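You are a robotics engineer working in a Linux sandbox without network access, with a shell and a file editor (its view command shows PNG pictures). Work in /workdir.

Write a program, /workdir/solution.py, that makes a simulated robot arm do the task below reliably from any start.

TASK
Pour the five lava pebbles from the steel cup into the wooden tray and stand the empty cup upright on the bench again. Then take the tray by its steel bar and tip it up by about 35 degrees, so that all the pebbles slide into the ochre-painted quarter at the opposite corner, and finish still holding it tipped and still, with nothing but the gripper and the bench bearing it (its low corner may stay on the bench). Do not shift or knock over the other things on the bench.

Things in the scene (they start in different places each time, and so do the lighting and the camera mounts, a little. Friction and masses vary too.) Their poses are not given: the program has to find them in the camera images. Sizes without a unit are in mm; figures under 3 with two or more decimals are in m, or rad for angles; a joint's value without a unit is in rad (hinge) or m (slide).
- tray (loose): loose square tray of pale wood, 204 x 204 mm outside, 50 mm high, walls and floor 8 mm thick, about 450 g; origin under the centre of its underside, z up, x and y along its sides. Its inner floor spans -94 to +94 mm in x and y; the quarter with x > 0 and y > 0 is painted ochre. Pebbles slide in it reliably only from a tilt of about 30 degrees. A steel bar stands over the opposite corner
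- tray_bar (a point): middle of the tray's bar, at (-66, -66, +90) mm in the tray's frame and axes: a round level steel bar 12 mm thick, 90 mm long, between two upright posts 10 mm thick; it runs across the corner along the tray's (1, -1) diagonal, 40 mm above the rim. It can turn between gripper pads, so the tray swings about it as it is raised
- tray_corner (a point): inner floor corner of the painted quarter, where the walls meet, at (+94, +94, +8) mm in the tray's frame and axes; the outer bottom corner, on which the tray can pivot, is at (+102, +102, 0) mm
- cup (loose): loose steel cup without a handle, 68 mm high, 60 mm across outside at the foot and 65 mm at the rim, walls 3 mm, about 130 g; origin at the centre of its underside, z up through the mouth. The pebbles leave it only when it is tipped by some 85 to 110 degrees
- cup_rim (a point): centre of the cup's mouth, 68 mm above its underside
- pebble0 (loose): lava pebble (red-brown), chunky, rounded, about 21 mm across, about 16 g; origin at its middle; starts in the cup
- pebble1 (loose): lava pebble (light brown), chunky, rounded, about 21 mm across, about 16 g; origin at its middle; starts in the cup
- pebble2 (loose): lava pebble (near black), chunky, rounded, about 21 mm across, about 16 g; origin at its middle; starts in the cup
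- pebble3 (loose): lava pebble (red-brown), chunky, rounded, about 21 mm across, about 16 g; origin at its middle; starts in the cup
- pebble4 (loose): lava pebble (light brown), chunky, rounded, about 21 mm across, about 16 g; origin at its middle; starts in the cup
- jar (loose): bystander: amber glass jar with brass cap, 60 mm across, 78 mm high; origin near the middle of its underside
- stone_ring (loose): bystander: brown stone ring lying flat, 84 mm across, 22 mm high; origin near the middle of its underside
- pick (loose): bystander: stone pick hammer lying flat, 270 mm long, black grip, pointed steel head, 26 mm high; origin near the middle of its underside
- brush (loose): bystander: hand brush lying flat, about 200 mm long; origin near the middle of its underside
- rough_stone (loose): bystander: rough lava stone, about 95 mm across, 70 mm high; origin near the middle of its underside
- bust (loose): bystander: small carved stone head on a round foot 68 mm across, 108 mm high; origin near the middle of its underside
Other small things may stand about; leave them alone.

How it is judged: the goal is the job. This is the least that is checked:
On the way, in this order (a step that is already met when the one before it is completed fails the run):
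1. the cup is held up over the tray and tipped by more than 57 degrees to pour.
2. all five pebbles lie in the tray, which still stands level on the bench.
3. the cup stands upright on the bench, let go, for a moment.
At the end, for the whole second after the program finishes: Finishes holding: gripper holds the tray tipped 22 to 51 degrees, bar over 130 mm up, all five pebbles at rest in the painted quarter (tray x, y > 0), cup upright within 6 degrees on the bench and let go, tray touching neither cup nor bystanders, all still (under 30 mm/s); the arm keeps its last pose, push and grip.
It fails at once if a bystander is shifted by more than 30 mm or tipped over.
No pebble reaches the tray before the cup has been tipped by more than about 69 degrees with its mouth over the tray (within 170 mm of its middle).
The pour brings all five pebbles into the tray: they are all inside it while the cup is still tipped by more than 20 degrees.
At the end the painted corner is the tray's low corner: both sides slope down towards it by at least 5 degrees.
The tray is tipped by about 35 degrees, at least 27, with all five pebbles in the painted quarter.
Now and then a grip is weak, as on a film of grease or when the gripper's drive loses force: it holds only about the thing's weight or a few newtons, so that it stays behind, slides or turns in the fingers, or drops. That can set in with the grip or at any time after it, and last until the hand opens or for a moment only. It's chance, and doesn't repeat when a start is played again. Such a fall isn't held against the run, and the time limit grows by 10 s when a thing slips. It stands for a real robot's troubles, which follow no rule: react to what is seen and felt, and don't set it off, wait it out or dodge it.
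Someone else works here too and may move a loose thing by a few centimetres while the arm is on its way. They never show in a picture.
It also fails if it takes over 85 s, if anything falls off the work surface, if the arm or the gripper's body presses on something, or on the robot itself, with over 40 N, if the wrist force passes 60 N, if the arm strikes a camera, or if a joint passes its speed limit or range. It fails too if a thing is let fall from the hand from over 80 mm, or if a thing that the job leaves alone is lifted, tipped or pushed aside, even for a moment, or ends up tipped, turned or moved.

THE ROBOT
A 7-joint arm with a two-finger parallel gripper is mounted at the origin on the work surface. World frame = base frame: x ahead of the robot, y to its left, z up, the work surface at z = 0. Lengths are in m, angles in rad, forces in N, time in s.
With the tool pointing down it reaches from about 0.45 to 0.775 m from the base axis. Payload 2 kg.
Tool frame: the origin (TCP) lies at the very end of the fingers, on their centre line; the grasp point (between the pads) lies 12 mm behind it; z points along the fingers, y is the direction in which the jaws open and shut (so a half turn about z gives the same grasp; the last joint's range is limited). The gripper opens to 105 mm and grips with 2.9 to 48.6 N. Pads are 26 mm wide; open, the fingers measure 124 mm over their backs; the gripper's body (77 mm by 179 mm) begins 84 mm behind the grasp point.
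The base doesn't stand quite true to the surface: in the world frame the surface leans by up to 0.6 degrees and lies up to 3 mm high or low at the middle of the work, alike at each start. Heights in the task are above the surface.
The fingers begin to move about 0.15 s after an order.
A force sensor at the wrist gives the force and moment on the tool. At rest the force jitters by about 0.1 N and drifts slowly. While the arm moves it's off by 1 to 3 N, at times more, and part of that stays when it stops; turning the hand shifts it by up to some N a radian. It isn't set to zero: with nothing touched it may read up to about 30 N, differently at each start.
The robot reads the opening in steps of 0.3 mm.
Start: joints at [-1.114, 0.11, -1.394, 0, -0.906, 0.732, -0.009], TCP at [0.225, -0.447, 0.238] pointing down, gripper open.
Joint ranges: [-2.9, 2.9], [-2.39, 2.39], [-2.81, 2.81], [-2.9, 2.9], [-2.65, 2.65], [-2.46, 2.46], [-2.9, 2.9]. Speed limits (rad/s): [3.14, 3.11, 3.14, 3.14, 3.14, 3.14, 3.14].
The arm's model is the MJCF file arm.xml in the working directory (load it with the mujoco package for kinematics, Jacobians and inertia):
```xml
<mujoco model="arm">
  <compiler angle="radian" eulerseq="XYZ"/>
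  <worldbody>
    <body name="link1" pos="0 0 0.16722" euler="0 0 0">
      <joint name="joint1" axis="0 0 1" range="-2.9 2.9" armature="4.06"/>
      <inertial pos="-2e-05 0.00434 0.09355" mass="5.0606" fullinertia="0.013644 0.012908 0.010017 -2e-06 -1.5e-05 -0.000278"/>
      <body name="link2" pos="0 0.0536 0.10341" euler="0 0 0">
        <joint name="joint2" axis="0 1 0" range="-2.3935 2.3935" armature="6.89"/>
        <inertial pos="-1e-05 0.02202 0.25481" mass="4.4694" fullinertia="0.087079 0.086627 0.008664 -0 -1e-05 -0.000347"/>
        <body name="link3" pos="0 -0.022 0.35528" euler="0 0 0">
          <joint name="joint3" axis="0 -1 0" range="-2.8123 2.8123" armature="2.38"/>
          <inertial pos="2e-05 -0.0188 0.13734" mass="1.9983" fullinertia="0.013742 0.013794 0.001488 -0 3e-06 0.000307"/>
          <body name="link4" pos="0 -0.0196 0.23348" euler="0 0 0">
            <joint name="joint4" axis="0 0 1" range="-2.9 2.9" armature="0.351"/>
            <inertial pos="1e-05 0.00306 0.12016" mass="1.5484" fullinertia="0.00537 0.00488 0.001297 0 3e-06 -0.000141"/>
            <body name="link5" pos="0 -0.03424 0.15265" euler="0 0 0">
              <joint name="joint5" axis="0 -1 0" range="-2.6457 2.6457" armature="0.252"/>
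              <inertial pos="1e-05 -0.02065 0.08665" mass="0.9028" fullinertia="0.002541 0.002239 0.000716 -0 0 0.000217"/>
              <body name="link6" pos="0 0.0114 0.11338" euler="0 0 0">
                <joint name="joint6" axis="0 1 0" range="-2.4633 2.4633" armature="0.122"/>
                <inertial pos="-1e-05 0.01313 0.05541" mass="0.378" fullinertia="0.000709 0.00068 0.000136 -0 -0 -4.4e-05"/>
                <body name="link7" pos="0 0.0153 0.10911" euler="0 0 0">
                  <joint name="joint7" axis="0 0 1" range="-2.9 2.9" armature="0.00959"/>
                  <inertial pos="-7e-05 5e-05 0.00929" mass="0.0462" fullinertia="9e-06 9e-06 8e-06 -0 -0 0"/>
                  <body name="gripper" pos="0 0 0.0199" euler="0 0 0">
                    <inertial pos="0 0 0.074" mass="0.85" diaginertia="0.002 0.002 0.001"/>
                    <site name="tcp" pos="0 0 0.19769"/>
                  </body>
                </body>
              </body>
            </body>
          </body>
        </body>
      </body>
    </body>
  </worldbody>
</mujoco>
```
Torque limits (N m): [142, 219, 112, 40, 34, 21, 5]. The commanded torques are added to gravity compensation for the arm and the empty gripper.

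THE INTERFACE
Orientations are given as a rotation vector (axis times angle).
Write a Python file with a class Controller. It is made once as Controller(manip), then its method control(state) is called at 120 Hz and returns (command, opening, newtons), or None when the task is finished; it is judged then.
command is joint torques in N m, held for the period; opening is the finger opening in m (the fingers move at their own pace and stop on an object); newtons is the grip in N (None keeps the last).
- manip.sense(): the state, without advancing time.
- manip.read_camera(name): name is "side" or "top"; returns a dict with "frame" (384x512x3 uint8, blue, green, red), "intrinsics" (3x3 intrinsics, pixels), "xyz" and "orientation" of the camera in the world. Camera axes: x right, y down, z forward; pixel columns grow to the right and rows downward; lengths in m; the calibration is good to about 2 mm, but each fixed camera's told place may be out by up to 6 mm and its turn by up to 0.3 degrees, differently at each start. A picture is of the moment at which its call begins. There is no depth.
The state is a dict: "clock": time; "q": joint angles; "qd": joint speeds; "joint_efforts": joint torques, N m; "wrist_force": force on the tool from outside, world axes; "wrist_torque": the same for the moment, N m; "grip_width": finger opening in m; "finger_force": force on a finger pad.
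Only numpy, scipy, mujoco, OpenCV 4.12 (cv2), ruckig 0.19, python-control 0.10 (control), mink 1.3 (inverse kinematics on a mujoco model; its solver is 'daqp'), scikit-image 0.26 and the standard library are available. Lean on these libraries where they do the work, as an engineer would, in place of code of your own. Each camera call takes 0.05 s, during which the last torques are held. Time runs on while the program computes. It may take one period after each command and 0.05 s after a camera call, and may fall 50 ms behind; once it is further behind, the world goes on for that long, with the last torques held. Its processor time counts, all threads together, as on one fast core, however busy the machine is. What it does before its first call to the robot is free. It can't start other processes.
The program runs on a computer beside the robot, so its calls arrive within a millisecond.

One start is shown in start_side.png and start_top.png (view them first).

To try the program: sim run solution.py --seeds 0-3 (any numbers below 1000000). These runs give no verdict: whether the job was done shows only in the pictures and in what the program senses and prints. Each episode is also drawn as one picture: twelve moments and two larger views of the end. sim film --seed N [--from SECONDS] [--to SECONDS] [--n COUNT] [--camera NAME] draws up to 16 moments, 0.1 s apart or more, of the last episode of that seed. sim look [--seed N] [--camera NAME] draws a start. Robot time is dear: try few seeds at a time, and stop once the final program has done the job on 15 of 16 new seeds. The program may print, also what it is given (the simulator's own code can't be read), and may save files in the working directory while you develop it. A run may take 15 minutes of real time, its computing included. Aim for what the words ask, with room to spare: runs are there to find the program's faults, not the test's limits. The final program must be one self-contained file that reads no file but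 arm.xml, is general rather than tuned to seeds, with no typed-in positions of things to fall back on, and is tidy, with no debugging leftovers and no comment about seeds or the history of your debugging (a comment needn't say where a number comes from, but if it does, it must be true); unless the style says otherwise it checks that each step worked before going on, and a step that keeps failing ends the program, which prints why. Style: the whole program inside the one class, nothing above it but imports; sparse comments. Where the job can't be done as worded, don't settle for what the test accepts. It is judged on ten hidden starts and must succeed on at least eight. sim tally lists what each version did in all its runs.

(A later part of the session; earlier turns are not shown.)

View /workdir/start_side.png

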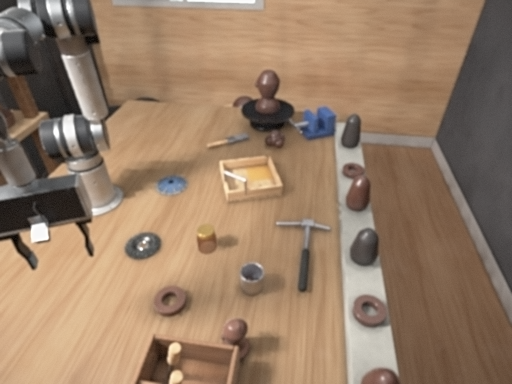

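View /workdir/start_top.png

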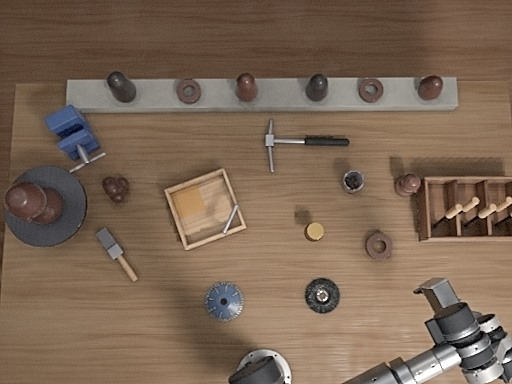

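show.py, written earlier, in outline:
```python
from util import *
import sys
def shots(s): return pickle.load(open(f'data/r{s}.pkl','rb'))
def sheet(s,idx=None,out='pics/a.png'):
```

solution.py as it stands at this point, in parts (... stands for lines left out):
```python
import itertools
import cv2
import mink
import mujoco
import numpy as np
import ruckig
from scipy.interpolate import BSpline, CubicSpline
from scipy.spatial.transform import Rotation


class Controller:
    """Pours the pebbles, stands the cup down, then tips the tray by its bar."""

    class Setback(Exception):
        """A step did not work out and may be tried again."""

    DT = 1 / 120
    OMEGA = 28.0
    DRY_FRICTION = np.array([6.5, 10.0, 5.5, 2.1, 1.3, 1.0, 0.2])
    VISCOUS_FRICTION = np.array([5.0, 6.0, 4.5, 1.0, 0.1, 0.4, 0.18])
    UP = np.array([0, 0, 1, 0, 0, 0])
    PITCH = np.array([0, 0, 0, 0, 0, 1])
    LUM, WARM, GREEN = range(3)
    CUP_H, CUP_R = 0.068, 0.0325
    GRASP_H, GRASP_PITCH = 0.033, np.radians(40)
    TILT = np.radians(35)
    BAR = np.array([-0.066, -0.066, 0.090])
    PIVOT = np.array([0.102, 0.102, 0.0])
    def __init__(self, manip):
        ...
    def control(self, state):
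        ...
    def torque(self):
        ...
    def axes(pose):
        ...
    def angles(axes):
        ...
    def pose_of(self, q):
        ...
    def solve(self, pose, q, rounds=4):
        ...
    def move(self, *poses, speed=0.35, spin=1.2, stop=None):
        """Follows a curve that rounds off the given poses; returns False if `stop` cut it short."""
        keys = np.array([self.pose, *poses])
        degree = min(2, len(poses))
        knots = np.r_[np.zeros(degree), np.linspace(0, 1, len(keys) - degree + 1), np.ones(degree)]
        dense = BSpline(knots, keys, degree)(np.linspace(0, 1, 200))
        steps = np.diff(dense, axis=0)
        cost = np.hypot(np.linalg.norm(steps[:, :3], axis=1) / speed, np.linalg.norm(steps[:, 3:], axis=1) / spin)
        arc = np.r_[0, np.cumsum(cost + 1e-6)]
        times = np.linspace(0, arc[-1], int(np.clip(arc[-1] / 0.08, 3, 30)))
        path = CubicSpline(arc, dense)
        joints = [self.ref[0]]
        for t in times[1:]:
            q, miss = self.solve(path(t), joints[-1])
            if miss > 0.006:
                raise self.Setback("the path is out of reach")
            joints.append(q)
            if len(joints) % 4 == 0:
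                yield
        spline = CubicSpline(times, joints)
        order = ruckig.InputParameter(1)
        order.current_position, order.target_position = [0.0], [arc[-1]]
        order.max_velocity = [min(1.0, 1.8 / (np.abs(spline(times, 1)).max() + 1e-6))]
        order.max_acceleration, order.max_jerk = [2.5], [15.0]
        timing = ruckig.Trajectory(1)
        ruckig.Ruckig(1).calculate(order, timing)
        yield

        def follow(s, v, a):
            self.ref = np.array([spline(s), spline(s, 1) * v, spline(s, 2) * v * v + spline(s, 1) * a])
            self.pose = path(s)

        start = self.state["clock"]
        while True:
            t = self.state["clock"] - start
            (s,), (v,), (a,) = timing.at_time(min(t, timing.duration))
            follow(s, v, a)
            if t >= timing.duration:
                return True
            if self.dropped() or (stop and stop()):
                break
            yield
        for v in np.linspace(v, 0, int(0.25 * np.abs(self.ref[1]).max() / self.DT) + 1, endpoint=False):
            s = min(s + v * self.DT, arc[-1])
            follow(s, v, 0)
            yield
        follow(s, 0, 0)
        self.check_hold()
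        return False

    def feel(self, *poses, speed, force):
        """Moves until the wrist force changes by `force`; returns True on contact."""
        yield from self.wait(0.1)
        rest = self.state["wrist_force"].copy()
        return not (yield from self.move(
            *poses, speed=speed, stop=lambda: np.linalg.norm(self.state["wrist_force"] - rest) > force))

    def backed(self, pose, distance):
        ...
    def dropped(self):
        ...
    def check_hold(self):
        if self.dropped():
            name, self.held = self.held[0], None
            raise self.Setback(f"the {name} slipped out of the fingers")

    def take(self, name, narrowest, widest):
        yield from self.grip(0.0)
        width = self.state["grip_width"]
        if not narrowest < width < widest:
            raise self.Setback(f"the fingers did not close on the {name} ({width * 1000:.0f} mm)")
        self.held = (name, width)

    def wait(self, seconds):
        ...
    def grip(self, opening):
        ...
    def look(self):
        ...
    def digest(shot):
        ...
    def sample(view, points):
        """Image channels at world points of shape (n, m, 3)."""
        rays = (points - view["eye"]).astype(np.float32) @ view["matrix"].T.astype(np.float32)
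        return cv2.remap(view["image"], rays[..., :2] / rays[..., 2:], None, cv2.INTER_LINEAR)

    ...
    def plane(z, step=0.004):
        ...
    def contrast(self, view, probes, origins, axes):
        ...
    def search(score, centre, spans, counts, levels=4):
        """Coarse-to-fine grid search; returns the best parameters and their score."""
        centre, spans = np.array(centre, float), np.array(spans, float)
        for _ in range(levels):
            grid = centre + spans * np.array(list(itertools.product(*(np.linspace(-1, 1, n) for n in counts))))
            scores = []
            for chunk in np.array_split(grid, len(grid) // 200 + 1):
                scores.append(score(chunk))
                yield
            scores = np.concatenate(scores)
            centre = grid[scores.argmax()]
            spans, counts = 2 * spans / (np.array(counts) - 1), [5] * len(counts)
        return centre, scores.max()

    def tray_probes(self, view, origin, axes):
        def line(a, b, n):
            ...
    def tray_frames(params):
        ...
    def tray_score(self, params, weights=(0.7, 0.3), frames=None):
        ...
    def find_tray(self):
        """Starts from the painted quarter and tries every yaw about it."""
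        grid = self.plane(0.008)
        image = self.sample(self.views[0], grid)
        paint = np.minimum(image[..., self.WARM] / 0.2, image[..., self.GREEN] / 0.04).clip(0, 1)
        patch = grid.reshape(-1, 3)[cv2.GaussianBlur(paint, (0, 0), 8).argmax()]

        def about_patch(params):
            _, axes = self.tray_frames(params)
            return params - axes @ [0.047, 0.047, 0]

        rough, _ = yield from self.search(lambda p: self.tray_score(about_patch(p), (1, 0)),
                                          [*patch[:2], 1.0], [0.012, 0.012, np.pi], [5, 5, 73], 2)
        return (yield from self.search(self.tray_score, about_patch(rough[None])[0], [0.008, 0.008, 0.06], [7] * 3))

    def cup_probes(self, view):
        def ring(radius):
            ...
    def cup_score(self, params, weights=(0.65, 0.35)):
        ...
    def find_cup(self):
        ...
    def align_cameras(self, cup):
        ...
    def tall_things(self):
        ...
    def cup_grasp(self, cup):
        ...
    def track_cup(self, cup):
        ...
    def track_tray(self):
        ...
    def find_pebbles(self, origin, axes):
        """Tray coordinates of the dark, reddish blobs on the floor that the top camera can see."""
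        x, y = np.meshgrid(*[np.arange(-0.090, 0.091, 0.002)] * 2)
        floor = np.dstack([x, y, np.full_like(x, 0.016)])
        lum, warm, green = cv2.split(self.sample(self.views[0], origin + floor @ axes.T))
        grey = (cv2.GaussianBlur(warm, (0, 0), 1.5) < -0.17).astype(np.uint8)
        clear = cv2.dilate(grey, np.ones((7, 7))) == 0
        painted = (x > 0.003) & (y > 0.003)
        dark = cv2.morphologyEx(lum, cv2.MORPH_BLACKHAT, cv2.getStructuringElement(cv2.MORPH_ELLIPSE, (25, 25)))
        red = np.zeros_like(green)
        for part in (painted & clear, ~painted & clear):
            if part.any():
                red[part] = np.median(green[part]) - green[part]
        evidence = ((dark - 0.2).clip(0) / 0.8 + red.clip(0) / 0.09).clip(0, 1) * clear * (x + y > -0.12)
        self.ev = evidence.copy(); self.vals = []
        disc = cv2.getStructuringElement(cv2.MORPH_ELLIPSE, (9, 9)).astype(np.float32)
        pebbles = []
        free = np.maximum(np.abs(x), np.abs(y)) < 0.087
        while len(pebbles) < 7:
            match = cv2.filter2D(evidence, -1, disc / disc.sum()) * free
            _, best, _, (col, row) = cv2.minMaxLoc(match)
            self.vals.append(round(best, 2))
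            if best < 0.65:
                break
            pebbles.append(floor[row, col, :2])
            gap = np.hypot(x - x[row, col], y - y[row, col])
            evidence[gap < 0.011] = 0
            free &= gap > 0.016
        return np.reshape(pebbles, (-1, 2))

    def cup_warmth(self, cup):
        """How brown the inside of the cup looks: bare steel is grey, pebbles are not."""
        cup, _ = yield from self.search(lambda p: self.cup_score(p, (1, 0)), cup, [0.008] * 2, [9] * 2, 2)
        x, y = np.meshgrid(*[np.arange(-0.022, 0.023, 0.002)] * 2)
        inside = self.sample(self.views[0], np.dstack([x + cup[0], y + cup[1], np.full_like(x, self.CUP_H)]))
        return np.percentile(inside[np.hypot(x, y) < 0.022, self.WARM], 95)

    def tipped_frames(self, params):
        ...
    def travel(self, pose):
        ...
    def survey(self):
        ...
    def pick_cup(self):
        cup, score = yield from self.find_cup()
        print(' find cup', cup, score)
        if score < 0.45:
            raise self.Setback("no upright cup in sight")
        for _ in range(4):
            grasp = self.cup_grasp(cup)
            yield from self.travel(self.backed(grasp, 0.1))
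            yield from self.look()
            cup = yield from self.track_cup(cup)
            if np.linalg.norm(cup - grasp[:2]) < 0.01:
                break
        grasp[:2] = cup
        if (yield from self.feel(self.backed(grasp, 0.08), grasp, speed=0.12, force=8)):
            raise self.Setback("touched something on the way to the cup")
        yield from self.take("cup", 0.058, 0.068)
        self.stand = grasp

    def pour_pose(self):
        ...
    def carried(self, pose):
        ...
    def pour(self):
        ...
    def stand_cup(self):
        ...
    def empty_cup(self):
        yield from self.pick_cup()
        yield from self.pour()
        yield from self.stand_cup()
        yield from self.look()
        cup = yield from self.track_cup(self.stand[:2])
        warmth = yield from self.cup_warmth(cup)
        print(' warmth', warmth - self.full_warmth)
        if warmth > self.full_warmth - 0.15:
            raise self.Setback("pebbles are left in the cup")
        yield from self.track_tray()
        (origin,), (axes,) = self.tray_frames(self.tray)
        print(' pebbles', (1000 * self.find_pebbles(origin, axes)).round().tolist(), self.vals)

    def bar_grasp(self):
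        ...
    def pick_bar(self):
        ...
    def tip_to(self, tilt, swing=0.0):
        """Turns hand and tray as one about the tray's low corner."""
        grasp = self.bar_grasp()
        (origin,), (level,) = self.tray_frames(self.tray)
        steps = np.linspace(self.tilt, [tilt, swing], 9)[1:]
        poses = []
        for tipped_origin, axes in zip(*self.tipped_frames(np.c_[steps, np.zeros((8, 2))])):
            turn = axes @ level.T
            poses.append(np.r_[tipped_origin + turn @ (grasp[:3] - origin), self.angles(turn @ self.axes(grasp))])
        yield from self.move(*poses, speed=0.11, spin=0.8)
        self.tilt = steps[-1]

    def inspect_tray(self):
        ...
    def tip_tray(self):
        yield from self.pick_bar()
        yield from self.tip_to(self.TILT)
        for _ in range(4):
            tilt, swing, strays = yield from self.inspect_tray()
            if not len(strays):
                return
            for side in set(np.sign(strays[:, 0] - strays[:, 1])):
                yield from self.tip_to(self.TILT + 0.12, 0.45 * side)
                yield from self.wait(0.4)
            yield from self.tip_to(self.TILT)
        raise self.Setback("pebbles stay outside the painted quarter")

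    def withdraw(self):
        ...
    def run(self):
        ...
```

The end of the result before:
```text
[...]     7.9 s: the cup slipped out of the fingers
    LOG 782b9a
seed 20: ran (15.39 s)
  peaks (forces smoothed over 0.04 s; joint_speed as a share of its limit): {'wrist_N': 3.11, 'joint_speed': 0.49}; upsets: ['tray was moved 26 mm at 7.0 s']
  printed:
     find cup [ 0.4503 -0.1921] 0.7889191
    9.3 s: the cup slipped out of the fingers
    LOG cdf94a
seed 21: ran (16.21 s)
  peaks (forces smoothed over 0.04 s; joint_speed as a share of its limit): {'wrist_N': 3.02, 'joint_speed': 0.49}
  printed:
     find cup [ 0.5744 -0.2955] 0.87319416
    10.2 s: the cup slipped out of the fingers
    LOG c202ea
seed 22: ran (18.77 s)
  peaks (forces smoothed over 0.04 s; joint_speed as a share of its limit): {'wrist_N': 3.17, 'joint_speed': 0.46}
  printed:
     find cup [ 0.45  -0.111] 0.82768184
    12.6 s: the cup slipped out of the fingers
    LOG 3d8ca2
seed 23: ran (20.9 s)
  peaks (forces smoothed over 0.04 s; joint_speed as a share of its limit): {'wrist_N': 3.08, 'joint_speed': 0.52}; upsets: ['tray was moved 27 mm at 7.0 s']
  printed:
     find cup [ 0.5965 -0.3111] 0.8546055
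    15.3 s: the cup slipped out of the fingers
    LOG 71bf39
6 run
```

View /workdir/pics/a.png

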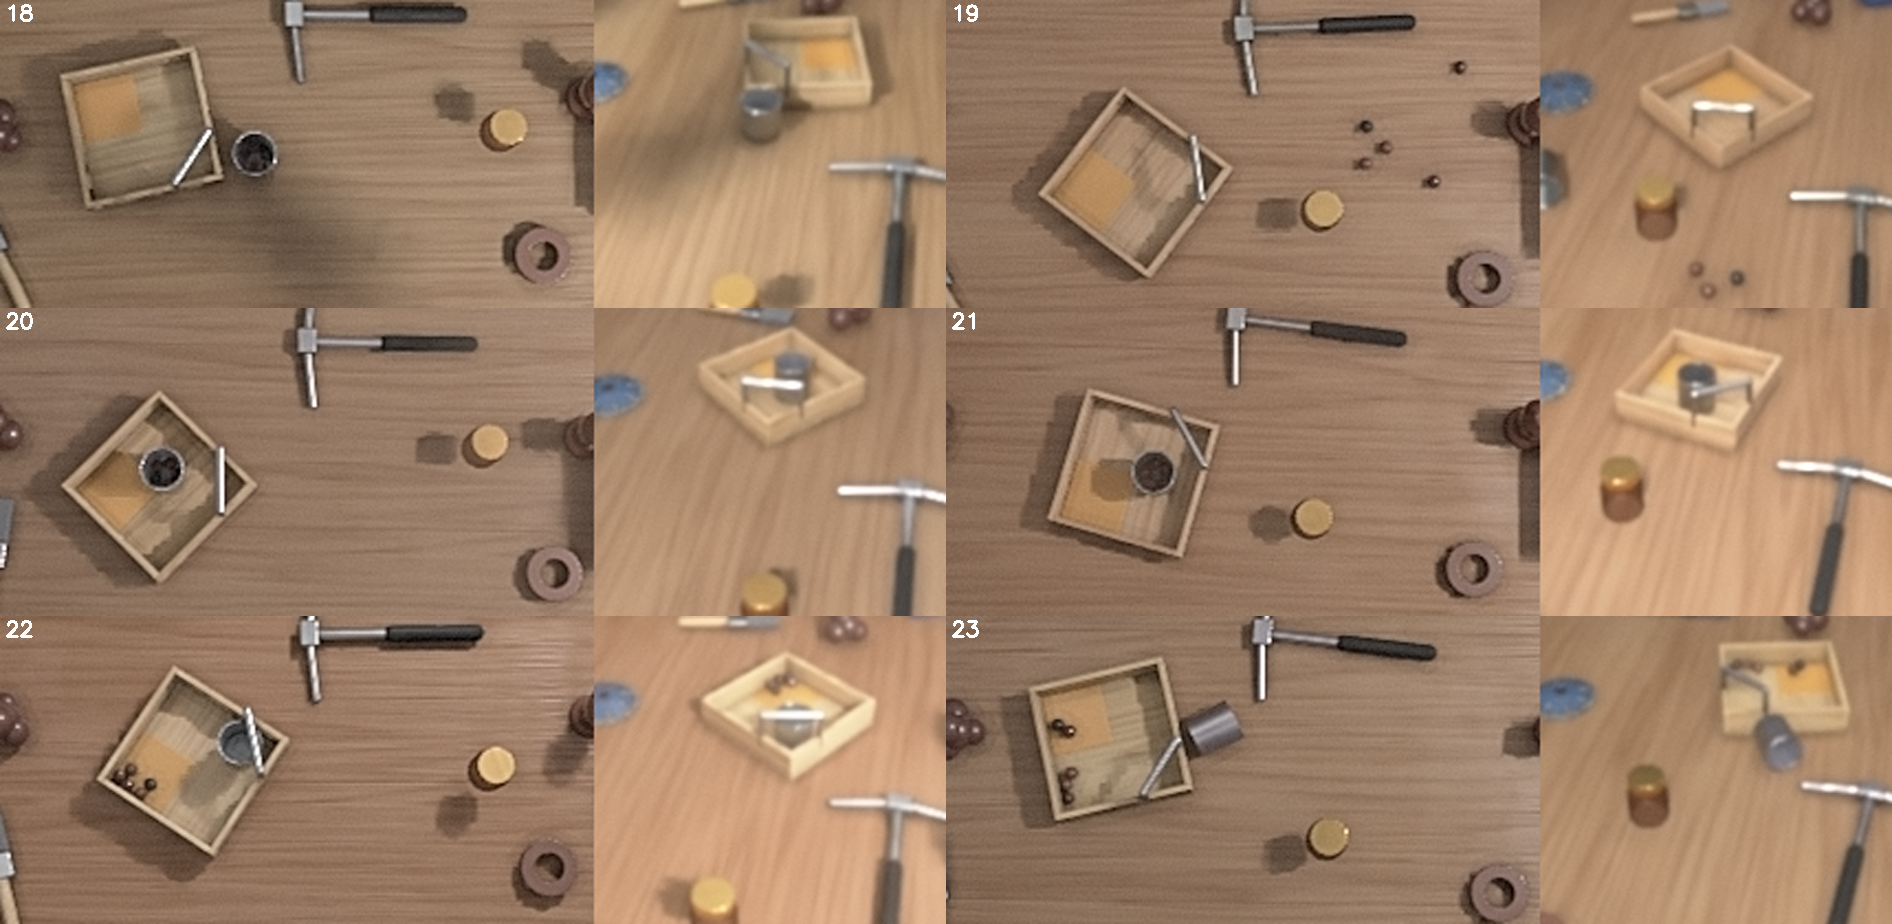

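```bash
cd /workdir; cat > solution.py <<'E'
import itertools

import cv2
import mink
import mujoco
import numpy as np
import ruckig
from scipy.interpolate import BSpline, CubicSpline
from scipy.spatial.transform import Rotation


class Controller:
    """Pours the pebbles, stands the cup down, then tips the tray by its bar.

    The job is a generator that advances by one control period at each yield.
    A hand pose is (grasp point x, y, z, heading, lean, pitch).
    """

    class Setback(Exception):
        """A step did not work out and may be tried again."""

    DT = 1 / 120
    BANDWIDTH = 28.0
    DRY_FRICTION = np.array([6.5, 10.0, 5.5, 2.1, 1.3, 1.0, 0.2])
    VISCOUS_FRICTION = np.array([5.0, 6.0, 4.5, 1.0, 0.1, 0.4, 0.18])
    GRIP_FORCE, OPEN, PAD_DEPTH = 40.0, 0.105, 0.012
    UP, PITCH = np.eye(6)[[2, 5]]
    LUM, WARM, GREEN = range(3)
    CUP_HEIGHT = 0.068
    BAR = np.array([-0.066, -0.066, 0.090])
    PIVOT = np.array([0.102, 0.102, 0.0])
    TILT = np.radians(35)
    TRIES, LAST_RETRY = 5, 66.0

    def __init__(self, manip):
        self.manip = manip
        self.model = mujoco.MjModel.from_xml_path("arm.xml")
        self.model.opt.gravity[:] = 0
        self.data = mujoco.MjData(self.model)
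        self.config = mink.Configuration(self.model)
        self.reach = mink.FrameTask("tcp", "site", 1.0, 0.3, lm_damping=0.05)
        self.posture = mink.PostureTask(self.model, 3e-3 * np.array([0, 1, 1, 1, 1, 1, 0]))
        self.limits = [mink.ConfigurationLimit(self.model, min_distance_from_limits=0.12)]
        self.integral = np.zeros(7)
        self.eye_shifts = np.zeros((2, 3))
        self.opening = self.OPEN
        self.ref = self.held = self.home = None
        self.job = self.run()

    def control(self, state):
        self.state = state
        if self.ref is None:
            self.ref = np.array([state["q"], np.zeros(7), np.zeros(7)])
            self.posture.set_target(state["q"])
            self.pose = self.park = self.pose_of(state["q"])
        try:
            next(self.job)
        except StopIteration:
            return None
        return self.torque(), self.opening, self.GRIP_FORCE

    # ---- arm

    def torque(self):
        (q_ref, qd_ref, qdd_ref), w = self.ref, self.BANDWIDTH
        error = q_ref - self.state["q"]
        self.integral = np.clip(self.integral + 4 * error * self.DT, -0.02, 0.02)
        self.data.qpos[:], self.data.qvel[:] = self.state["q"], qd_ref
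        self.data.qacc[:] = qdd_ref + w * w * (error + self.integral) + 1.6 * w * (qd_ref - self.state["qd"])
        mujoco.mj_inverse(self.model, self.data)
        return self.data.qfrc_inverse + self.DRY_FRICTION * np.tanh(qd_ref / 0.02) + self.VISCOUS_FRICTION * qd_ref

    @staticmethod
    def axes(pose):
        return Rotation.from_euler("ZXY", pose[3:] * [1, 1, -1]).as_matrix() * [-1, 1, -1]

    @staticmethod
    def angles(axes):
        return Rotation.from_matrix(axes * [-1, 1, -1]).as_euler("ZXY") * [1, 1, -1]

    def backed(self, pose, distance):
        return pose - distance * np.r_[self.axes(pose)[:, 2], 0, 0, 0]

    def pose_of(self, q):
        self.config.update(q)
        tcp = self.config.get_transform_frame_to_world("tcp", "site")
        return self.backed(np.r_[tcp.translation(), self.angles(tcp.rotation().as_matrix())], self.PAD_DEPTH)

    def solve(self, pose, q):
        self.config.update(q)
        self.reach.set_target(mink.SE3.from_rotation_and_translation(
            mink.SO3.from_matrix(self.axes(pose)), self.backed(pose, -self.PAD_DEPTH)[:3]))
        for _ in range(4):
            step = mink.solve_ik(self.config, [self.reach, self.posture], 1.0, "daqp", limits=self.limits)
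            self.config.integrate_inplace(step, 1.0)
        if np.linalg.norm(self.reach.compute_error(self.config)) > 0.008:
            raise self.Setback("the path is out of reach")
        return self.config.q.copy()

    def plan(self, poses, speed, spin):
        """Hand and joint splines that round off the given poses, and the timing along them."""
        keys, degree = np.array([self.pose, *poses]), min(2, len(poses))
        knots = np.r_[np.zeros(degree), np.linspace(0, 1, len(keys) - degree + 1), np.ones(degree)]
        dense = BSpline(knots, keys, degree)(np.linspace(0, 1, 200))
        steps = np.diff(dense, axis=0) / np.repeat([speed, spin], 3)
        arc = np.r_[0, np.cumsum(np.linalg.norm(steps, axis=1) + 1e-6)]
        path = CubicSpline(arc, dense)
        stations = np.linspace(0, arc[-1], int(np.clip(arc[-1] / 0.08, 3, 30)))
        joints = [self.ref[0]]
        for station in stations[1:]:
            joints.append(self.solve(path(station), joints[-1]))
            if len(joints) % 4 == 0:
                yield
        spline = CubicSpline(stations, joints)
        order, timing = ruckig.InputParameter(1), ruckig.Trajectory(1)
        order.current_position, order.target_position = [0.0], [arc[-1]]
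        order.max_velocity = [1.8 / max(1.8, np.abs(spline(arc, 1)).max())]
        order.max_acceleration, order.max_jerk = [2.5], [15.0]
        ruckig.Ruckig(1).calculate(order, timing)
        yield
        return path, spline, timing

    def move(self, *poses, speed=0.3, spin=1.2, stop=None):
        """Returns True at the end of the path, or False after braking because `stop` said so."""
        path, spline, timing = yield from self.plan(poses, speed, spin)

        def follow(s, v, a):
            self.ref = np.array([spline(s), spline(s, 1) * v, spline(s, 2) * v * v + spline(s, 1) * a])
            self.pose = path(s)

        start = self.state["clock"]
        while True:
            t = self.state["clock"] - start
            (s,), (v,), (a,) = timing.at_time(min(t, timing.duration))
            follow(s, v, a)
            if t >= timing.duration:
                return True
            if self.dropped() or (stop and stop()):
                break
            yield
        for v in np.linspace(v, 0, int(0.25 * np.abs(self.ref[1]).max() / self.DT) + 1, endpoint=False):
            s = min(s + v * self.DT, path.x[-1])
            follow(s, v, 0)
            yield
        follow(s, 0, 0)
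        self.check_hold()
        return False

    def feel(self, *poses, speed, force):
        """Moves until the wrist force changes by `force`; returns True on contact."""
        yield from self.wait(0.1)
        rest = self.state["wrist_force"].copy()
        return not (yield from self.move(
            *poses, speed=speed, stop=lambda: np.linalg.norm(self.state["wrist_force"] - rest) > force))

    def travel(self, pose):
        overhead = [np.r_[p[:2], max(self.pose[2], pose[2], 0.2), p[3:]] for p in (self.pose, pose)]
        yield from self.move(*overhead, pose, speed=0.4, spin=1.5)

    def wait(self, seconds):
        end = self.state["clock"] + seconds
        while self.state["clock"] < end:
            yield

    # ---- gripper

    def grip(self, opening):
        self.opening = opening
        yield from self.wait(0.3)
        for _ in range(20):
            width = self.state["grip_width"]
            yield from self.wait(0.1)
            if abs(self.state["grip_width"] - width) < 0.0005:
                break

    def take(self, name, grasp, narrowest, widest):
        if (yield from self.feel(self.backed(grasp, 0.055), grasp, speed=0.11, force=8)):
            raise self.Setback(f"touched something on the way to the {name}")
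        yield from self.grip(0.0)
        width = self.state["grip_width"]
        if not narrowest < width < widest:
            raise self.Setback(f"the fingers did not close on the {name} ({width * 1000:.0f} mm)")
        self.held, self.held_width = name, width

    def weak(self):
        return self.state["finger_force"] < 0.88 * self.GRIP_FORCE

    def dropped(self):
        return self.held and self.state["grip_width"] < self.held_width - 0.006

    def check_hold(self):
        if self.dropped():
            name, self.held = self.held, None
            raise self.Setback(f"the {name} slipped out of the fingers")

    # ---- images

    def look(self):
        yield from self.wait(0.15)
        self.views = []
        for name, shift in zip(("top", "side"), self.eye_shifts):
            self.views.append(self.digest(self.manip.read_camera(name), shift))
            yield from self.wait(0.03)

    @staticmethod
    def digest(shot, shift):
        """Log brightness and two colour ratios that shadows hardly change, all zero on bare bench."""
        log = np.log(cv2.GaussianBlur(shot["frame"].astype(np.float32), (0, 0), 0.6) + 4)
        image = cv2.transform(log, np.array([[0.3, 0.4, 0.3], [-1, 0, 1], [-0.45, 1, -0.55]]))
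        image -= np.median(image[100:320:4, 130:380:4], axis=(0, 1))
        matrix = shot["intrinsics"] @ Rotation.from_rotvec(shot["orientation"]).as_matrix().T
        return {"image": image, "matrix": matrix.astype(np.float32), "eye": shot["xyz"] + shift}

    @staticmethod
    def sample(view, points):
        """Image channels at world points of shape (n, m, 3)."""
        rays = (points - view["eye"]).astype(np.float32) @ view["matrix"].T
        return cv2.remap(view["image"], rays[..., :2] / rays[..., 2:], None, cv2.INTER_LINEAR)

    @staticmethod
    def workspace(z):
        x, y = np.meshgrid(np.arange(0.25, 0.86, 0.004), np.arange(-0.6, 0.6, 0.004), indexing="ij")
        return np.dstack([x, y, np.full_like(x, z)])

    def contrast(self, view, probes, origins, axes):
        """For each pose of a thing, how well its pairs of (higher, lower) points differ as expected."""
        total = 0
        for high, low, channel, weight in probes:
            points = origins[:, None] + np.vstack([high, low]) @ axes.transpose(0, 2, 1)
            values = self.sample(view, points)[..., channel]
            gaps = (values[:, :len(high)] - values[:, len(high):]) / (0.25, 0.2, 0.04)[channel]
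            total = total + weight * np.tanh(gaps).mean(axis=1)
        return total / sum(probe[3] for probe in probes)

    @staticmethod
    def search(score, centre, spans, counts, levels=4):
        """Coarse-to-fine grid search; returns the best parameters and their score."""
        centre, spans = np.array(centre, float), np.array(spans, float)
        for _ in range(levels):
            grid = centre + spans * np.array(list(itertools.product(*(np.linspace(-1, 1, n) for n in counts))))
            scores = []
            for chunk in np.array_split(grid, len(grid) // 200 + 1):
                scores.extend(score(chunk))
                yield
            centre = grid[np.argmax(scores)]
            spans, counts = 2 * spans / (np.array(counts) - 1), [5] * len(counts)
        return centre, max(scores)

    # ---- seeing the tray

    @staticmethod
    def level_frames(params):
        """Origins and axes of the level tray, for rows of (x, y, yaw)."""
        params = np.atleast_2d(params)
        return params * [1, 1, 0], Rotation.from_rotvec(params[:, 2:] * [0, 0, 1]).as_matrix()

    def tray_frame(self):
        (origin,), (axes,) = self.level_frames(self.tray)
        return origin, axes

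    def tipped_frames(self, params):
        """The same for the tray on its pivot, for rows of (tilt, swing of the slope off the diagonal, dx, dy)."""
        tilt, swing, dx, dy = np.atleast_2d(params).T
        origin, level = self.tray_frame()
        hinge = self.tray[2] + 0.75 * np.pi + swing
        axes = Rotation.from_rotvec(np.c_[np.cos(hinge), np.sin(hinge), 0 * hinge] * tilt[:, None]).as_matrix() @ level
        return origin + np.c_[dx, dy, 0 * dx] + (level - axes) @ self.PIVOT, axes

    def tray_probes(self, view, origin, axes):
        top, eye = view is self.views[0], (view["eye"] - origin) @ axes
        gap = 0.0035 if top else 0.006
        outer, inner = [], []
        for normal in np.array([[1, 0, 0], [0, 1, 0], [-1, 0, 0], [0, -1, 0]]):
            rim = np.outer(np.linspace(-0.09, 0.09, 9), [-normal[1], normal[0], 0]) + [0, 0, 0.05]
            wall_shows = eye @ normal > 0.102 + (0.3 * eye[2] if top else 0)
            outline = rim * [1, 1, 0] if wall_shows else rim
            outer.append([outline + (0.102 + side) * normal for side in (-gap, gap)])
            inner.append([rim + (0.094 + side) * normal for side in (gap, -gap)])
        outer, inner = np.concatenate(outer, axis=1), np.concatenate(inner, axis=1)
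        border = [np.linspace([side, 0.012, 0.008], [side, 0.075, 0.008], 5) for side in (0.007, -0.007)]
        paint = [np.vstack([line, line[:, [1, 0, 2]]]) for line in border]
        bar = np.tile(self.BAR + np.outer(np.linspace(-0.024, 0.024, 5), [1, -1, 0]), (2, 1))
        beside = bar + np.outer(np.repeat([0.009, -0.009], 5), [1, 1, 0])
        probes = [(*outer, self.LUM, 2), (*outer, self.GREEN, 1), (*paint, self.WARM, 1), (beside, bar, self.WARM, 0.7)]
        return probes + [(*inner, self.LUM, 1.5)] if top else probes

    def tray_score(self, params, weights=(0.7, 0.3), frames=None):
        origins, axes = (frames or self.level_frames)(params)
        middle = len(origins) // 2
        return sum(weight * self.contrast(view, self.tray_probes(view, origins[middle], axes[middle]), origins, axes)
                   for view, weight in zip(self.views, weights) if weight)

    def find_tray(self):
        """Starts from the painted quarter and tries every yaw about it."""
        grid = self.workspace(0.008)
        image = self.sample(self.views[0], grid)
        paint = np.minimum(image[..., self.WARM] / 0.2, image[..., self.GREEN] / 0.04).clip(0, 1)
        patch = grid.reshape(-1, 3)[cv2.GaussianBlur(paint, (0, 0), 8).argmax()]

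        def about_patch(params):
            return params - self.level_frames(params)[1] @ [0.047, 0.047, 0]

        rough, _ = yield from self.search(lambda p: self.tray_score(about_patch(p), (1, 0)),
                                          [*patch[:2], np.arctan2(patch[1], patch[0]) + np.pi / 4],
                                          [0.012, 0.012, np.pi], [5, 5, 73], 2)
        self.tray = about_patch(rough)[0]
        yield from self.track_tray()

    def track_tray(self):
        tray, score = yield from self.search(self.tray_score, self.tray, [0.06, 0.06, 0.36], [17, 17, 13])
        if score < 0.25:
            raise self.Setback("cannot see the tray")
        self.tray = tray

    def find_pebbles(self, origin, axes, threshold):
        """Tray coordinates of the dark, reddish blobs on the floor that the top camera can see."""
        x, y = np.meshgrid(*[np.arange(-0.090, 0.091, 0.002)] * 2)
        floor = np.dstack([x, y, np.full_like(x, 0.016)])
        lum, warm, green = cv2.split(self.sample(self.views[0], origin + floor @ axes.T))
        metal = (cv2.GaussianBlur(warm, (0, 0), 1.5) < -0.17).astype(np.uint8)
        clear = (cv2.dilate(metal, np.ones((7, 7))) == 0) & (x + y > -0.12)
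        painted = (x > 0.003) & (y > 0.003)
        dark = cv2.morphologyEx(lum, cv2.MORPH_BLACKHAT, cv2.getStructuringElement(cv2.MORPH_ELLIPSE, (25, 25)))
        red = np.zeros_like(green)
        for part in (painted & clear, ~painted & clear):
            if part.any():
                red[part] = np.median(green[part]) - green[part]
        evidence = ((dark - 0.2).clip(0) / 0.8 + red.clip(0) / 0.09).clip(0, 1) * clear
        disc = cv2.getStructuringElement(cv2.MORPH_ELLIPSE, (9, 9)).astype(np.float32)
        free = np.maximum(np.abs(x), np.abs(y)) < 0.087
        pebbles = []
        while len(pebbles) < 5:
            _, best, _, (col, row) = cv2.minMaxLoc(cv2.filter2D(evidence, -1, disc / disc.sum()) * free)
            if best < threshold:
                break
            pebbles.append(floor[row, col, :2])
            distance = np.hypot(x - x[row, col], y - y[row, col])
            evidence[distance < 0.011] = 0
            free &= distance > 0.016
        return np.reshape(pebbles, (-1, 2))

    # ---- seeing the cup

    def ground(self, xy):
        """Height of the bench or of the tray's floor under the given points."""
        origin, axes = self.tray_frame()
        return 0.008 * (np.abs((xy - origin[:2]) @ axes[:2, :2]).max(axis=-1) < 0.094)

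    def cup_score(self, xy, weights=(0.65, 0.35)):
        """An upright cup's mouth is a grey ring that is brighter than its inside."""
        turn = np.linspace(0, 2 * np.pi, 16, endpoint=False)

        def ring(radius):
            return np.c_[radius * np.cos(turn), radius * np.sin(turn), np.full(16, self.CUP_HEIGHT)]

        top = [(ring(0.031), ring(0.025), self.LUM, 1), (ring(0.039), ring(0.031), self.WARM, 1)]
        side = [(ring(0.031), ring(0.022), self.LUM, 0.5), (ring(0.040), ring(0.027), self.WARM, 1)]
        return sum(weight * self.contrast(view, probes, np.c_[xy, self.ground(xy)], np.eye(3)[None])
                   for view, probes, weight in zip(self.views, (top, side), weights) if weight)

    def find_cup(self):
        grid = self.workspace(self.CUP_HEIGHT)
        grey = -sum(self.sample(view, grid)[..., self.WARM].clip(-0.3, 0) for view in self.views)
        blobs = cv2.GaussianBlur(grey, (0, 0), 4) - cv2.GaussianBlur(grey, (0, 0), 9)
        peaks = np.flatnonzero(blobs == cv2.dilate(blobs, np.ones((13, 13))))
        fits = []
        for xy in grid.reshape(-1, 3)[peaks[np.argsort(-blobs.ravel()[peaks])[:6]], :2]:
            fits.append((yield from self.search(self.cup_score, xy, [0.024] * 2, [17] * 2)))
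        cup, score = max(fits, key=lambda fit: fit[1])
        if score < 0.42:
            raise self.Setback("no upright cup in sight")
        return cup

    def track_cup(self, cup):
        cup, score = yield from self.search(self.cup_score, cup, [0.07] * 2, [36] * 2)
        if score < 0.35:
            raise self.Setback("the cup is not upright where it should be")
        return cup

    def cup_warmth(self, cup):
        """How brown the inside of the cup looks: bare steel is grey, pebbles are not."""
        cup, _ = yield from self.search(lambda p: self.cup_score(p, (1, 0)), cup, [0.008] * 2, [9] * 2, 2)
        x, y = np.meshgrid(*[np.arange(-0.022, 0.023, 0.002)] * 2)
        inside = self.sample(self.views[0], np.dstack([x + cup[0], y + cup[1], np.full_like(x, self.CUP_HEIGHT)]))
        return np.percentile(inside[np.hypot(x, y) < 0.022, self.WARM], 95)

    def cup_is_empty(self, cup):
        return (yield from self.cup_warmth(cup)) < self.full_warmth - 0.15

    # ---- the scene

    def survey(self):
        yield from self.look()
        yield from self.find_tray()
        cup = yield from self.find_cup()
        # The cameras' disagreement about the cup is split between them.
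        top, _ = yield from self.search(lambda p: self.cup_score(p, (1, 0)), cup, [0.02] * 2, [11] * 2)
        side, _ = yield from self.search(lambda p: self.cup_score(p, (0, 1)), cup, [0.02] * 2, [11] * 2)
        shifts = np.outer([0.45, -0.55], np.r_[side - top, 0])
        self.eye_shifts += shifts
        for view, shift in zip(self.views, shifts):
            view["eye"] += shift
        self.home = top + shifts[0, :2]
        self.full_warmth = yield from self.cup_warmth(self.home)
        self.bystanders = self.tall_things()

    def tall_things(self):
        """Places other than cup and tray where neither camera sees bare bench behind a point 70 mm up."""
        grid = self.workspace(0.07)
        tall = (np.linalg.norm(grid[..., :2] - self.home, axis=2) > 0.055).astype(np.uint8)
        tall &= np.linalg.norm(grid[..., :2] - self.tray[:2], axis=2) > 0.16
        for view in self.views:
            image = cv2.GaussianBlur(self.sample(view, grid), (0, 0), 1)
            tall &= (np.abs(image[..., self.WARM]) > 0.17) | (np.abs(image[..., self.GREEN]) > 0.028)
        return grid[cv2.morphologyEx(tall, cv2.MORPH_OPEN, np.ones((3, 3))) > 0][:, :2]

    def obstacles_near(self, xy):
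        near = self.bystanders[np.linalg.norm(self.bystanders - xy, axis=1) < 0.25][::2]
        along, edge, height = np.linspace(-0.1, 0.1, 26), np.full(26, 0.098), np.full(26, 0.05)
        rim = [np.c_[(*pair, height)] for pair in ((along, edge), (along, -edge), (edge, along), (-edge, along))]
        bar = self.BAR + np.outer(np.linspace(-0.036, 0.036, 15), [1, -1, 0])
        origin, axes = self.tray_frame()
        return np.vstack([origin + np.vstack([*rim, bar]) @ axes.T,
                          *(np.c_[near, np.full(len(near), z)] for z in (0.04, 0.08, 0.11))])

    def cup_grasp(self, cup, height, turns, pitches):
        """The first-listed turn and pitch, unless another keeps fingers and body further from other things."""
        obstacles = self.obstacles_near(cup)
        boxes = [([0, 0, -0.036], [0.013, self.opening / 2 + 0.01, 0.048]), ([0, 0, -0.144], [0.0385, 0.09, 0.06])]
        options = []
        for pitch in pitches:
            for turn in turns:
                heading = np.arctan2(cup[1], cup[0]) + np.radians(turn)
                pose = np.r_[cup, self.ground(cup) + height, heading, 0, np.radians(pitch)]
                local = (obstacles - pose[:3]) @ self.axes(pose)
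                gap = min(np.linalg.norm((np.abs(local - mid) - half).clip(0), axis=1).min() for mid, half in boxes)
                options.append((min(gap, 0.045) - 1e-4 * (abs(turn - turns[0]) + abs(pitch - pitches[0])), pose))
            yield
        return max(options, key=lambda option: option[0])[1]

    # ---- the cup

    def pick_cup(self, cup, *choices):
        for _ in range(3):
            grasp = yield from self.cup_grasp(cup, *choices)
            yield from self.travel(self.backed(grasp, 0.1))
            yield from self.look()
            cup = yield from self.track_cup(cup)
            if np.linalg.norm(cup - grasp[:2]) < 0.012:
                break
        grasp[:2] = cup
        yield from self.take("cup", grasp, 0.058, 0.068)
        return grasp

    def aloft(self, pose):
        """Where the held cup is upright and high enough to pass over the tray's bar."""
        return np.r_[pose[:2], self.stand[2] + 0.115, pose[3], self.stand[4:]]

    def pour_pose(self):
        """Over the tray, facing round the base so that the arm can turn the hand right over."""
        heading = np.arctan2(self.tray[1], self.tray[0]) + np.radians(95)
        origin, axes = self.tray_frame()
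        ahead, left = np.array([[np.cos(heading), np.sin(heading), 0], [-np.sin(heading), np.cos(heading), 0]])
        aside = np.clip(left @ axes @ [0.05, 0.05, 0], -0.03, 0.03)
        return np.r_[origin + 0.005 * ahead + aside * left + [0, 0, 0.1], heading, self.stand[4:]]

    def pour(self):
        here, there = self.aloft(self.pose), self.aloft(self.pour_pose())
        if not (yield from self.move(here, (here + there) / 2, there, stop=self.weak)):
            raise self.Setback("the grip on the cup weakened")
        yield from self.look()
        yield from self.track_tray()
        pose = self.pour_pose()
        yield from self.move(pose - np.radians(18) * self.PITCH, pose - np.radians(75) * self.PITCH)
        yield from self.move(pose - np.radians(120) * self.PITCH + 0.008 * self.UP, spin=0.55)
        yield from self.wait(0.4)

    def stand_cup(self):
        hover = self.stand + 0.035 * self.UP
        if np.linalg.norm(self.pose[:2] - self.stand[:2]) > 0.02:
            here, there = self.aloft(self.pose), self.aloft(self.stand)
            yield from self.move(here, (here + there) / 2, there, hover, spin=1.5)
        elif self.pose[2] > hover[2]:
            yield from self.move(hover)
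        yield from self.feel(self.stand - 0.012 * self.UP, speed=0.03, force=4.5)
        self.held = None
        yield from self.grip(self.OPEN)
        yield from self.move(self.backed(self.pose, 0.1), speed=0.2)
        yield from self.look()

    def fetch_cup(self, cup):
        """Brings a cup that landed upright somewhere else back to its place."""
        self.opening = 0.088
        grasp = yield from self.pick_cup(cup, 0.045, [0, *range(-90, 91, 10)], [0, -25, 25])
        self.stand = yield from self.cup_grasp(self.home, 0.045, [65, *range(-90, 91, 10)], np.degrees(grasp[5:]))
        origin, axes = self.tray_frame()
        if self.ground(cup) and np.linalg.norm(cup - (origin + axes @ self.BAR)[:2]) < 0.06:
            yield from self.feel(np.r_[origin[:2], grasp[2:]] + 0.003 * self.UP, speed=0.08, force=12)
        yield from self.stand_cup()

    def empty_cup(self):
        if self.home is None:
            yield from self.survey()
        cup = yield from self.find_cup()
        if np.linalg.norm(cup - self.home) > 0.07:
            yield from self.track_tray()
            yield from self.fetch_cup(cup)
            yield from self.travel(self.park)
            yield from self.look()
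            cup = yield from self.find_cup()
        if not (yield from self.cup_is_empty(cup)):
            self.stand = yield from self.pick_cup(cup, 0.033, [65, *range(35, 101, 5)], [40])
            yield from self.pour()
            yield from self.stand_cup()
            cup = yield from self.track_cup(self.stand[:2])
            if not (yield from self.cup_is_empty(cup)):
                raise self.Setback("pebbles are left in the cup")
        yield from self.track_tray()
        count = len(self.find_pebbles(*self.tray_frame(), 0.5))
        # In a clump, two pebbles can pass for one.
        if count < 4:
            raise self.Setback(f"only {count} pebbles are in the tray")
        self.say(f"the cup stands empty; counted {count} pebbles in the tray")

    # ---- the tray

    def bar_grasp(self):
        """Pitched a little, so that the top camera can see both low walls once the tray is tipped."""
        origin, axes = self.tray_frame()
        return self.backed(np.r_[origin + axes @ self.BAR, self.tray[2] - np.pi / 4, 0, np.radians(10)], -0.003)

    def pick_bar(self):
        self.opening = 0.065
        for _ in range(3):
            planned = self.bar_grasp()
            yield from self.travel(self.backed(planned, 0.07))
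            yield from self.look()
            yield from self.track_tray()
            if np.linalg.norm(self.bar_grasp()[:3] - planned[:3]) < 0.012:
                break
        yield from self.take("bar", self.bar_grasp(), 0.009, 0.015)
        self.slope = np.zeros(2)

    def tip_to(self, tilt, swing):
        """Turns hand and tray as one about the tray's low corner."""
        grasp, (origin, level) = self.bar_grasp(), self.tray_frame()
        slopes = np.linspace(self.slope, [tilt, swing], 9)
        poses = []
        for tipped_origin, axes in zip(*self.tipped_frames(np.c_[slopes, np.zeros((9, 2))])):
            turn = axes @ level.T
            poses.append(np.r_[tipped_origin + turn @ (grasp[:3] - origin), self.angles(turn @ self.axes(grasp))])
        done = yield from self.move(*poses[1:], speed=0.11, spin=0.8, stop=self.weak if tilt else None)
        self.slope = slopes[np.linalg.norm(poses - self.pose, axis=1).argmin()]
        if not done:
            raise self.Setback("the grip on the bar weakened")

    def gather(self, pebbles, tilt):
        """Lets the floor slope from the pebbles towards the painted corner, then squares it to the diagonal."""
        way = self.PIVOT[:2] - pebbles.mean(axis=0) if len(pebbles) else np.ones(2)
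        swing = np.clip(np.arctan2(way[1], way[0]) - np.pi / 4, -0.55, 0.55)
        if not self.slope[0]:
            self.slope[1] = swing
        yield from self.tip_to(tilt, swing)
        yield from self.wait(0.3)
        yield from self.tip_to(self.TILT, 0.0)

    def inspect_tray(self):
        """Checks the tilt; returns it, and the pebbles seen along the low walls."""
        yield from self.wait(0.5)
        yield from self.look()
        fit, _ = yield from self.search(lambda p: self.tray_score(p, (0.5, 0.5), self.tipped_frames),
                                        [self.TILT, 0, 0, 0], [0.2, 0.2, 0.018, 0.018], [9, 5, 7, 7])
        (origin,), (axes,) = self.tipped_frames(fit)
        pebbles = self.find_pebbles(origin, axes, 0.62)
        self.check_hold()
        if self.weak():
            raise self.Setback("the grip on the bar weakened")
        if abs(fit[0] - self.TILT) > np.radians(5) or abs(fit[1]) > np.radians(15):
            raise self.Setback(f"the tray hangs wrongly (tilt and swing {np.degrees(fit[:2]).round()} degrees)")
        return fit[0], pebbles[pebbles.max(axis=1) > 0.05]

    def tip_tray(self):
        yield from self.track_tray()
        pebbles = self.find_pebbles(*self.tray_frame(), 0.62)
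        yield from self.pick_bar()
        yield from self.gather(pebbles, self.TILT)
        for margin in (0.016, 0.010, 0.004):
            tilt, pebbles = yield from self.inspect_tray()
            strays = pebbles[pebbles.min(axis=1) < margin]
            if not len(strays):
                self.say(f"holding the tray at {np.degrees(tilt):.0f} degrees; no pebble seen off the paint")
                return
            self.say(f"rocking the tray for a pebble at {(1000 * strays[0]).round()} mm")
            yield from self.gather(strays[:1], self.TILT + np.radians(7))
        raise self.Setback("pebbles stay outside the painted quarter")

    # ---- the job

    def say(self, text):
        print(f"{self.state['clock']:5.1f} s: {text}")

    def recover(self):
        """Puts down whatever is still held, or else takes the arm out of the cameras' way, and looks again."""
        if self.held == "cup":
            yield from self.stand_cup()
            return
        if self.held == "bar":
            yield from self.tip_to(0.0, self.slope[1])
            self.held = None
            yield from self.grip(0.065)
            yield from self.move(self.backed(self.pose, 0.07), speed=0.2)
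        else:
            yield from self.grip(min(self.OPEN, self.state["grip_width"] + 0.03))
            yield from self.travel(self.park)
            self.opening = self.OPEN
        yield from self.look()

    def run(self):
        for step in (self.empty_cup, self.tip_tray):
            for attempt in itertools.count(1):
                try:
                    if attempt > 1:
                        yield from self.recover()
                    yield from step()
                    break
                except self.Setback as setback:
                    if attempt == self.TRIES or self.state["clock"] > self.LAST_RETRY:
                        self.say(f"giving up: {setback}")
                        return
                    self.say(f"{setback}; trying again")
E
cat > tk.py <<'E'
# offline: perception on saved frames, and reachability sweep with a perfect kinematic arm
from show import *
import solution,itertools,time
np.set_printoptions(precision=3,suppress=True,linewidth=170)
def drive(c,g):
    try:
        while True:
            next(g); c.state['clock']+=1/120; c.tr.append(np.r_[c.ref[0],c.ref[1],c.ref[2]])
    except StopIteration as e: return e.value
class M:
    def __init__(s,d): s.d=d
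    def read_camera(s,n): return s.d[n]
def mk(d):
    c=solution.Controller(M(d)); st=dict(load(0)['st']); st['finger_force']=40; c.state=st; c.tr=[]
    c.ref=np.array([st['q'],np.zeros(7),np.zeros(7)]); c.posture.set_target(st['q']); c.pose=c.park=c.pose_of(st['q']); return c
if __name__=='__main__':
  for s in range(24):
    c=mk(load(s)); drive(c,c.survey()); g=drive(c,c.cup_grasp(c.home,.033,[65,*range(35,101,5)],[40]))
    print(s,c.tray,c.home,'turn %.0f'%np.degrees(g[3]-np.arctan2(g[1],g[0])),len(c.bystanders),'t %.2f'%c.state['clock'],end=' ')
    if s>=18:
        c.manip.d=shots(s)[0][-1]; drive(c,c.look()); drive(c,c.track_tray())
        try:
            cu=drive(c,c.find_cup()); c.opening=.088; g=drive(c,c.cup_grasp(cu,.045,[0,*range(-90,91,10)],[0,-25,25])); print('| dropped',cu,c.cup_score(cu[None]),np.degrees(g[3:]),drive(c,c.cup_is_empty(cu)),end='')
        except c.Setback as e: print(e,end='')
    print()
  rng=np.random.default_rng(0); bad=0; T=[]
  for i in range(150):
    c=mk(load(0)); c.tray=np.array([rng.uniform(.49,.655),rng.uniform(.1,.255),rng.uniform(-.1,1.65)])
    cup=np.array([[.455,-.15],[.6,-.3]][i%2])+rng.uniform(-.05,.05,2); turn=rng.uniform(35,100 if i%2==0 else 85)
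    c.look=lambda:iter(()); c.track_tray=lambda:iter(()); stage='pick'
    try:
        g=np.r_[cup,.033,np.arctan2(cup[1],cup[0])+np.radians(turn),0,np.radians(40)]; c.stand=g
        drive(c,c.travel(c.backed(g,.1))); drive(c,c.move(g)); stage='pour'; drive(c,c.pour()); stage='stand'; drive(c,c.stand_cup())
        stage='bar'; drive(c,c.travel(c.backed(c.bar_grasp(),.07))); drive(c,c.move(c.bar_grasp())); c.slope=np.zeros(2)
        for k,p in enumerate(([.08,-.05],[-.05,.08],[.08,-.05])[i%2:]): stage=f'gather{k}{p}'; drive(c,c.gather(np.array([p]),c.TILT+.12*(k>0)))
        stage='park'; drive(c,c.travel(c.park))
        T.append(abs(np.array(c.tr)).max(0))
    except c.Setback as e: bad+=1; print(stage,c.tray,cup,round(turn),e)
  print(bad,np.max(T,0).reshape(3,7))
E
python tk.py
```

```text
0 [0.584 0.144 0.112] [ 0.582 -0.278] turn 60 3323 t 0.83 
1 [0.565 0.221 1.417] [ 0.582 -0.335] turn 35 4001 t 0.83 
2 [0.563 0.139 0.34 ] [ 0.467 -0.181] turn 35 2617 t 0.83 
3 [0.527 0.135 0.906] [ 0.6   -0.337] turn 35 2463 t 0.83 
4 [0.613 0.16  1.42 ] [ 0.481 -0.161] turn 45 3691 t 0.83 
5 [0.598 0.198 0.481] [ 0.423 -0.159] turn 95 2586 t 0.83 
6 [0.575 0.151 0.615] [ 0.491 -0.139] turn 65 2238 t 0.83 
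7 [0.581 0.206 0.397] [ 0.603 -0.309] turn 35 2262 t 0.83 
8 [0.552 0.212 1.2  ] [ 0.48  -0.166] turn 35 3233 t 0.83 
9 [0.609 0.15  1.166] [ 0.471 -0.116] turn 65 2947 t 0.83 
10 [0.612 0.143 0.296] [ 0.571 -0.268] turn 75 2963 t 0.83 
11 [0.526 0.169 0.13 ] [ 0.426 -0.116] turn 50 3570 t 0.83 
12 [0.541 0.218 0.338] [ 0.609 -0.277] turn 55 3751 t 0.83 
13 [0.611 0.209 0.444] [ 0.615 -0.269] turn 50 2841 t 0.83 
14 [0.617 0.144 0.959] [ 0.602 -0.274] turn 55 2741 t 0.83 
15 [0.55  0.148 0.938] [ 0.592 -0.279] turn 55 3505 t 0.83 
16 [0.528 0.133 0.729] [ 0.461 -0.156] turn 35 3802 t 0.83 
17 [0.522 0.148 0.495] [ 0.442 -0.137] turn 95 2517 t 0.83 
18 [0.56  0.192 0.191] [ 0.488 -0.142] turn 65 3955 t 0.83 | dropped [0.546 0.042] [0.8] [94.36  0.    0.  ] False
19 [0.533 0.13  0.931] [ 0.582 -0.289] turn 60 2262 t 0.83 no upright cup in sight
20 [0.547 0.159 0.826] [ 0.45  -0.192] turn 90 3522 t 0.83 | dropped [0.547 0.167] [0.78] [-3.022  0.     0.   ] False
21 [0.529 0.135 1.315] [ 0.574 -0.296] turn 55 2334 t 0.83 | dropped [0.523 0.099] [0.721] [ 90.725   0.    -25.   ] False
22 [0.554 0.139 0.998] [ 0.45  -0.111] turn 55 2720 t 0.83 | dropped [0.576 0.071] [0.519] [6.977 0.    0.   ] True
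23 [0.59  0.179 0.233] [ 0.596 -0.311] turn 40 2512 t 0.83 no upright cup in sight
gather1[-0.05, 0.08] [ 0.595  0.142 -0.028] [ 0.407 -0.119] 94 the path is out of reach
gather0[-0.05, 0.08] [ 0.643  0.25  -0.074] [ 0.636 -0.252] 83 the path is out of reach
gather0[-0.05, 0.08] [0.622 0.243 0.366] [ 0.604 -0.306] 82 the path is out of reach
gather0[-0.05, 0.08] [0.637 0.135 0.118] [ 0.579 -0.291] 63 the path is out of reach
gather1[-0.05, 0.08] [0.624 0.187 0.405] [ 0.446 -0.118] 76 the path is out of reach
gather1[-0.05, 0.08] [ 0.557  0.241 -0.025] [ 0.487 -0.158] 89 the path is out of reach
gather1[-0.05, 0.08] [0.635 0.179 0.503] [ 0.504 -0.168] 47 the path is out of reach
gather1[-0.05, 0.08] [0.632 0.138 0.147] [ 0.472 -0.129] 46 the path is out of reach
gather0[-0.05, 0.08] [0.651 0.191 0.459] [ 0.569 -0.283] 45 the path is out of reach
gather1[-0.05, 0.08] [0.654 0.221 0.75 ] [ 0.447 -0.112] 41 the path is out of reach
gather0[-0.05, 0.08] [0.613 0.232 0.143] [ 0.62  -0.268] 84 the path is out of reach
gather0[0.08, -0.05] [ 0.638  0.19  -0.03 ] [ 0.476 -0.143] 89 the path is out of reach
gather1[-0.05, 0.08] [0.605 0.151 0.207] [ 0.472 -0.164] 56 the path is out of reach
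gather1[-0.05, 0.08] [0.62  0.186 0.289] [ 0.461 -0.199] 81 the path is out of reach
gather1[-0.05, 0.08] [0.626 0.191 0.734] [ 0.431 -0.193] 36 the path is out of reach
gather1[-0.05, 0.08] [0.631 0.227 0.585] [ 0.452 -0.118] 79 the path is out of reach
gather1[-0.05, 0.08] [0.578 0.23  0.751] [ 0.453 -0.174] 45 the path is out of reach
gather1[-0.05, 0.08] [0.645 0.16  0.188] [ 0.493 -0.111] 38 the path is out of reach
gather1[-0.05, 0.08] [0.573 0.226 0.28 ] [ 0.413 -0.145] 47 the path is out of reach
gather1[-0.05, 0.08] [0.633 0.149 0.789] [ 0.464 -0.128] 45 the path is out of reach
gather1[-0.05, 0.08] [0.643 0.165 0.575] [ 0.466 -0.134] 78 the path is out of reach
gather1[-0.05, 0.08] [0.577 0.172 0.289] [ 0.481 -0.188] 51 the path is out of reach
gather0[-0.05, 0.08] [0.63  0.238 0.032] [ 0.551 -0.321] 55 the path is out of reach
gather1[-0.05, 0.08] [0.647 0.105 0.016] [ 0.408 -0.133] 49 the path is out of reach
gather0[-0.05, 0.08] [0.654 0.242 0.407] [ 0.631 -0.341] 81 the path is out of reach
gather1[-0.05, 0.08] [0.618 0.131 0.417] [ 0.465 -0.164] 83 the path is out of reach
gather1[-0.05, 0.08] [0.615 0.112 0.564] [ 0.438 -0.143] 77 the path is out of reach
gather1[-0.05, 0.08] [0.636 0.237 0.862] [ 0.476 -0.155] 87 the path is out of reach
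gather0[-0.05, 0.08] [0.628 0.218 0.326] [ 0.552 -0.284] 56 the path is out of reach
gather1[-0.05, 0.08] [0.638 0.233 0.834] [ 0.443 -0.129] 81 the path is out of reach
30 [[ 1.207  1.219  2.415  1.207  1.034  1.845  2.391]
 [ 1.653  1.137  1.435  1.516  1.21   1.217  1.8  ]
 [ 6.713  8.88   7.523 10.582 10.884  7.832  9.761]]
```

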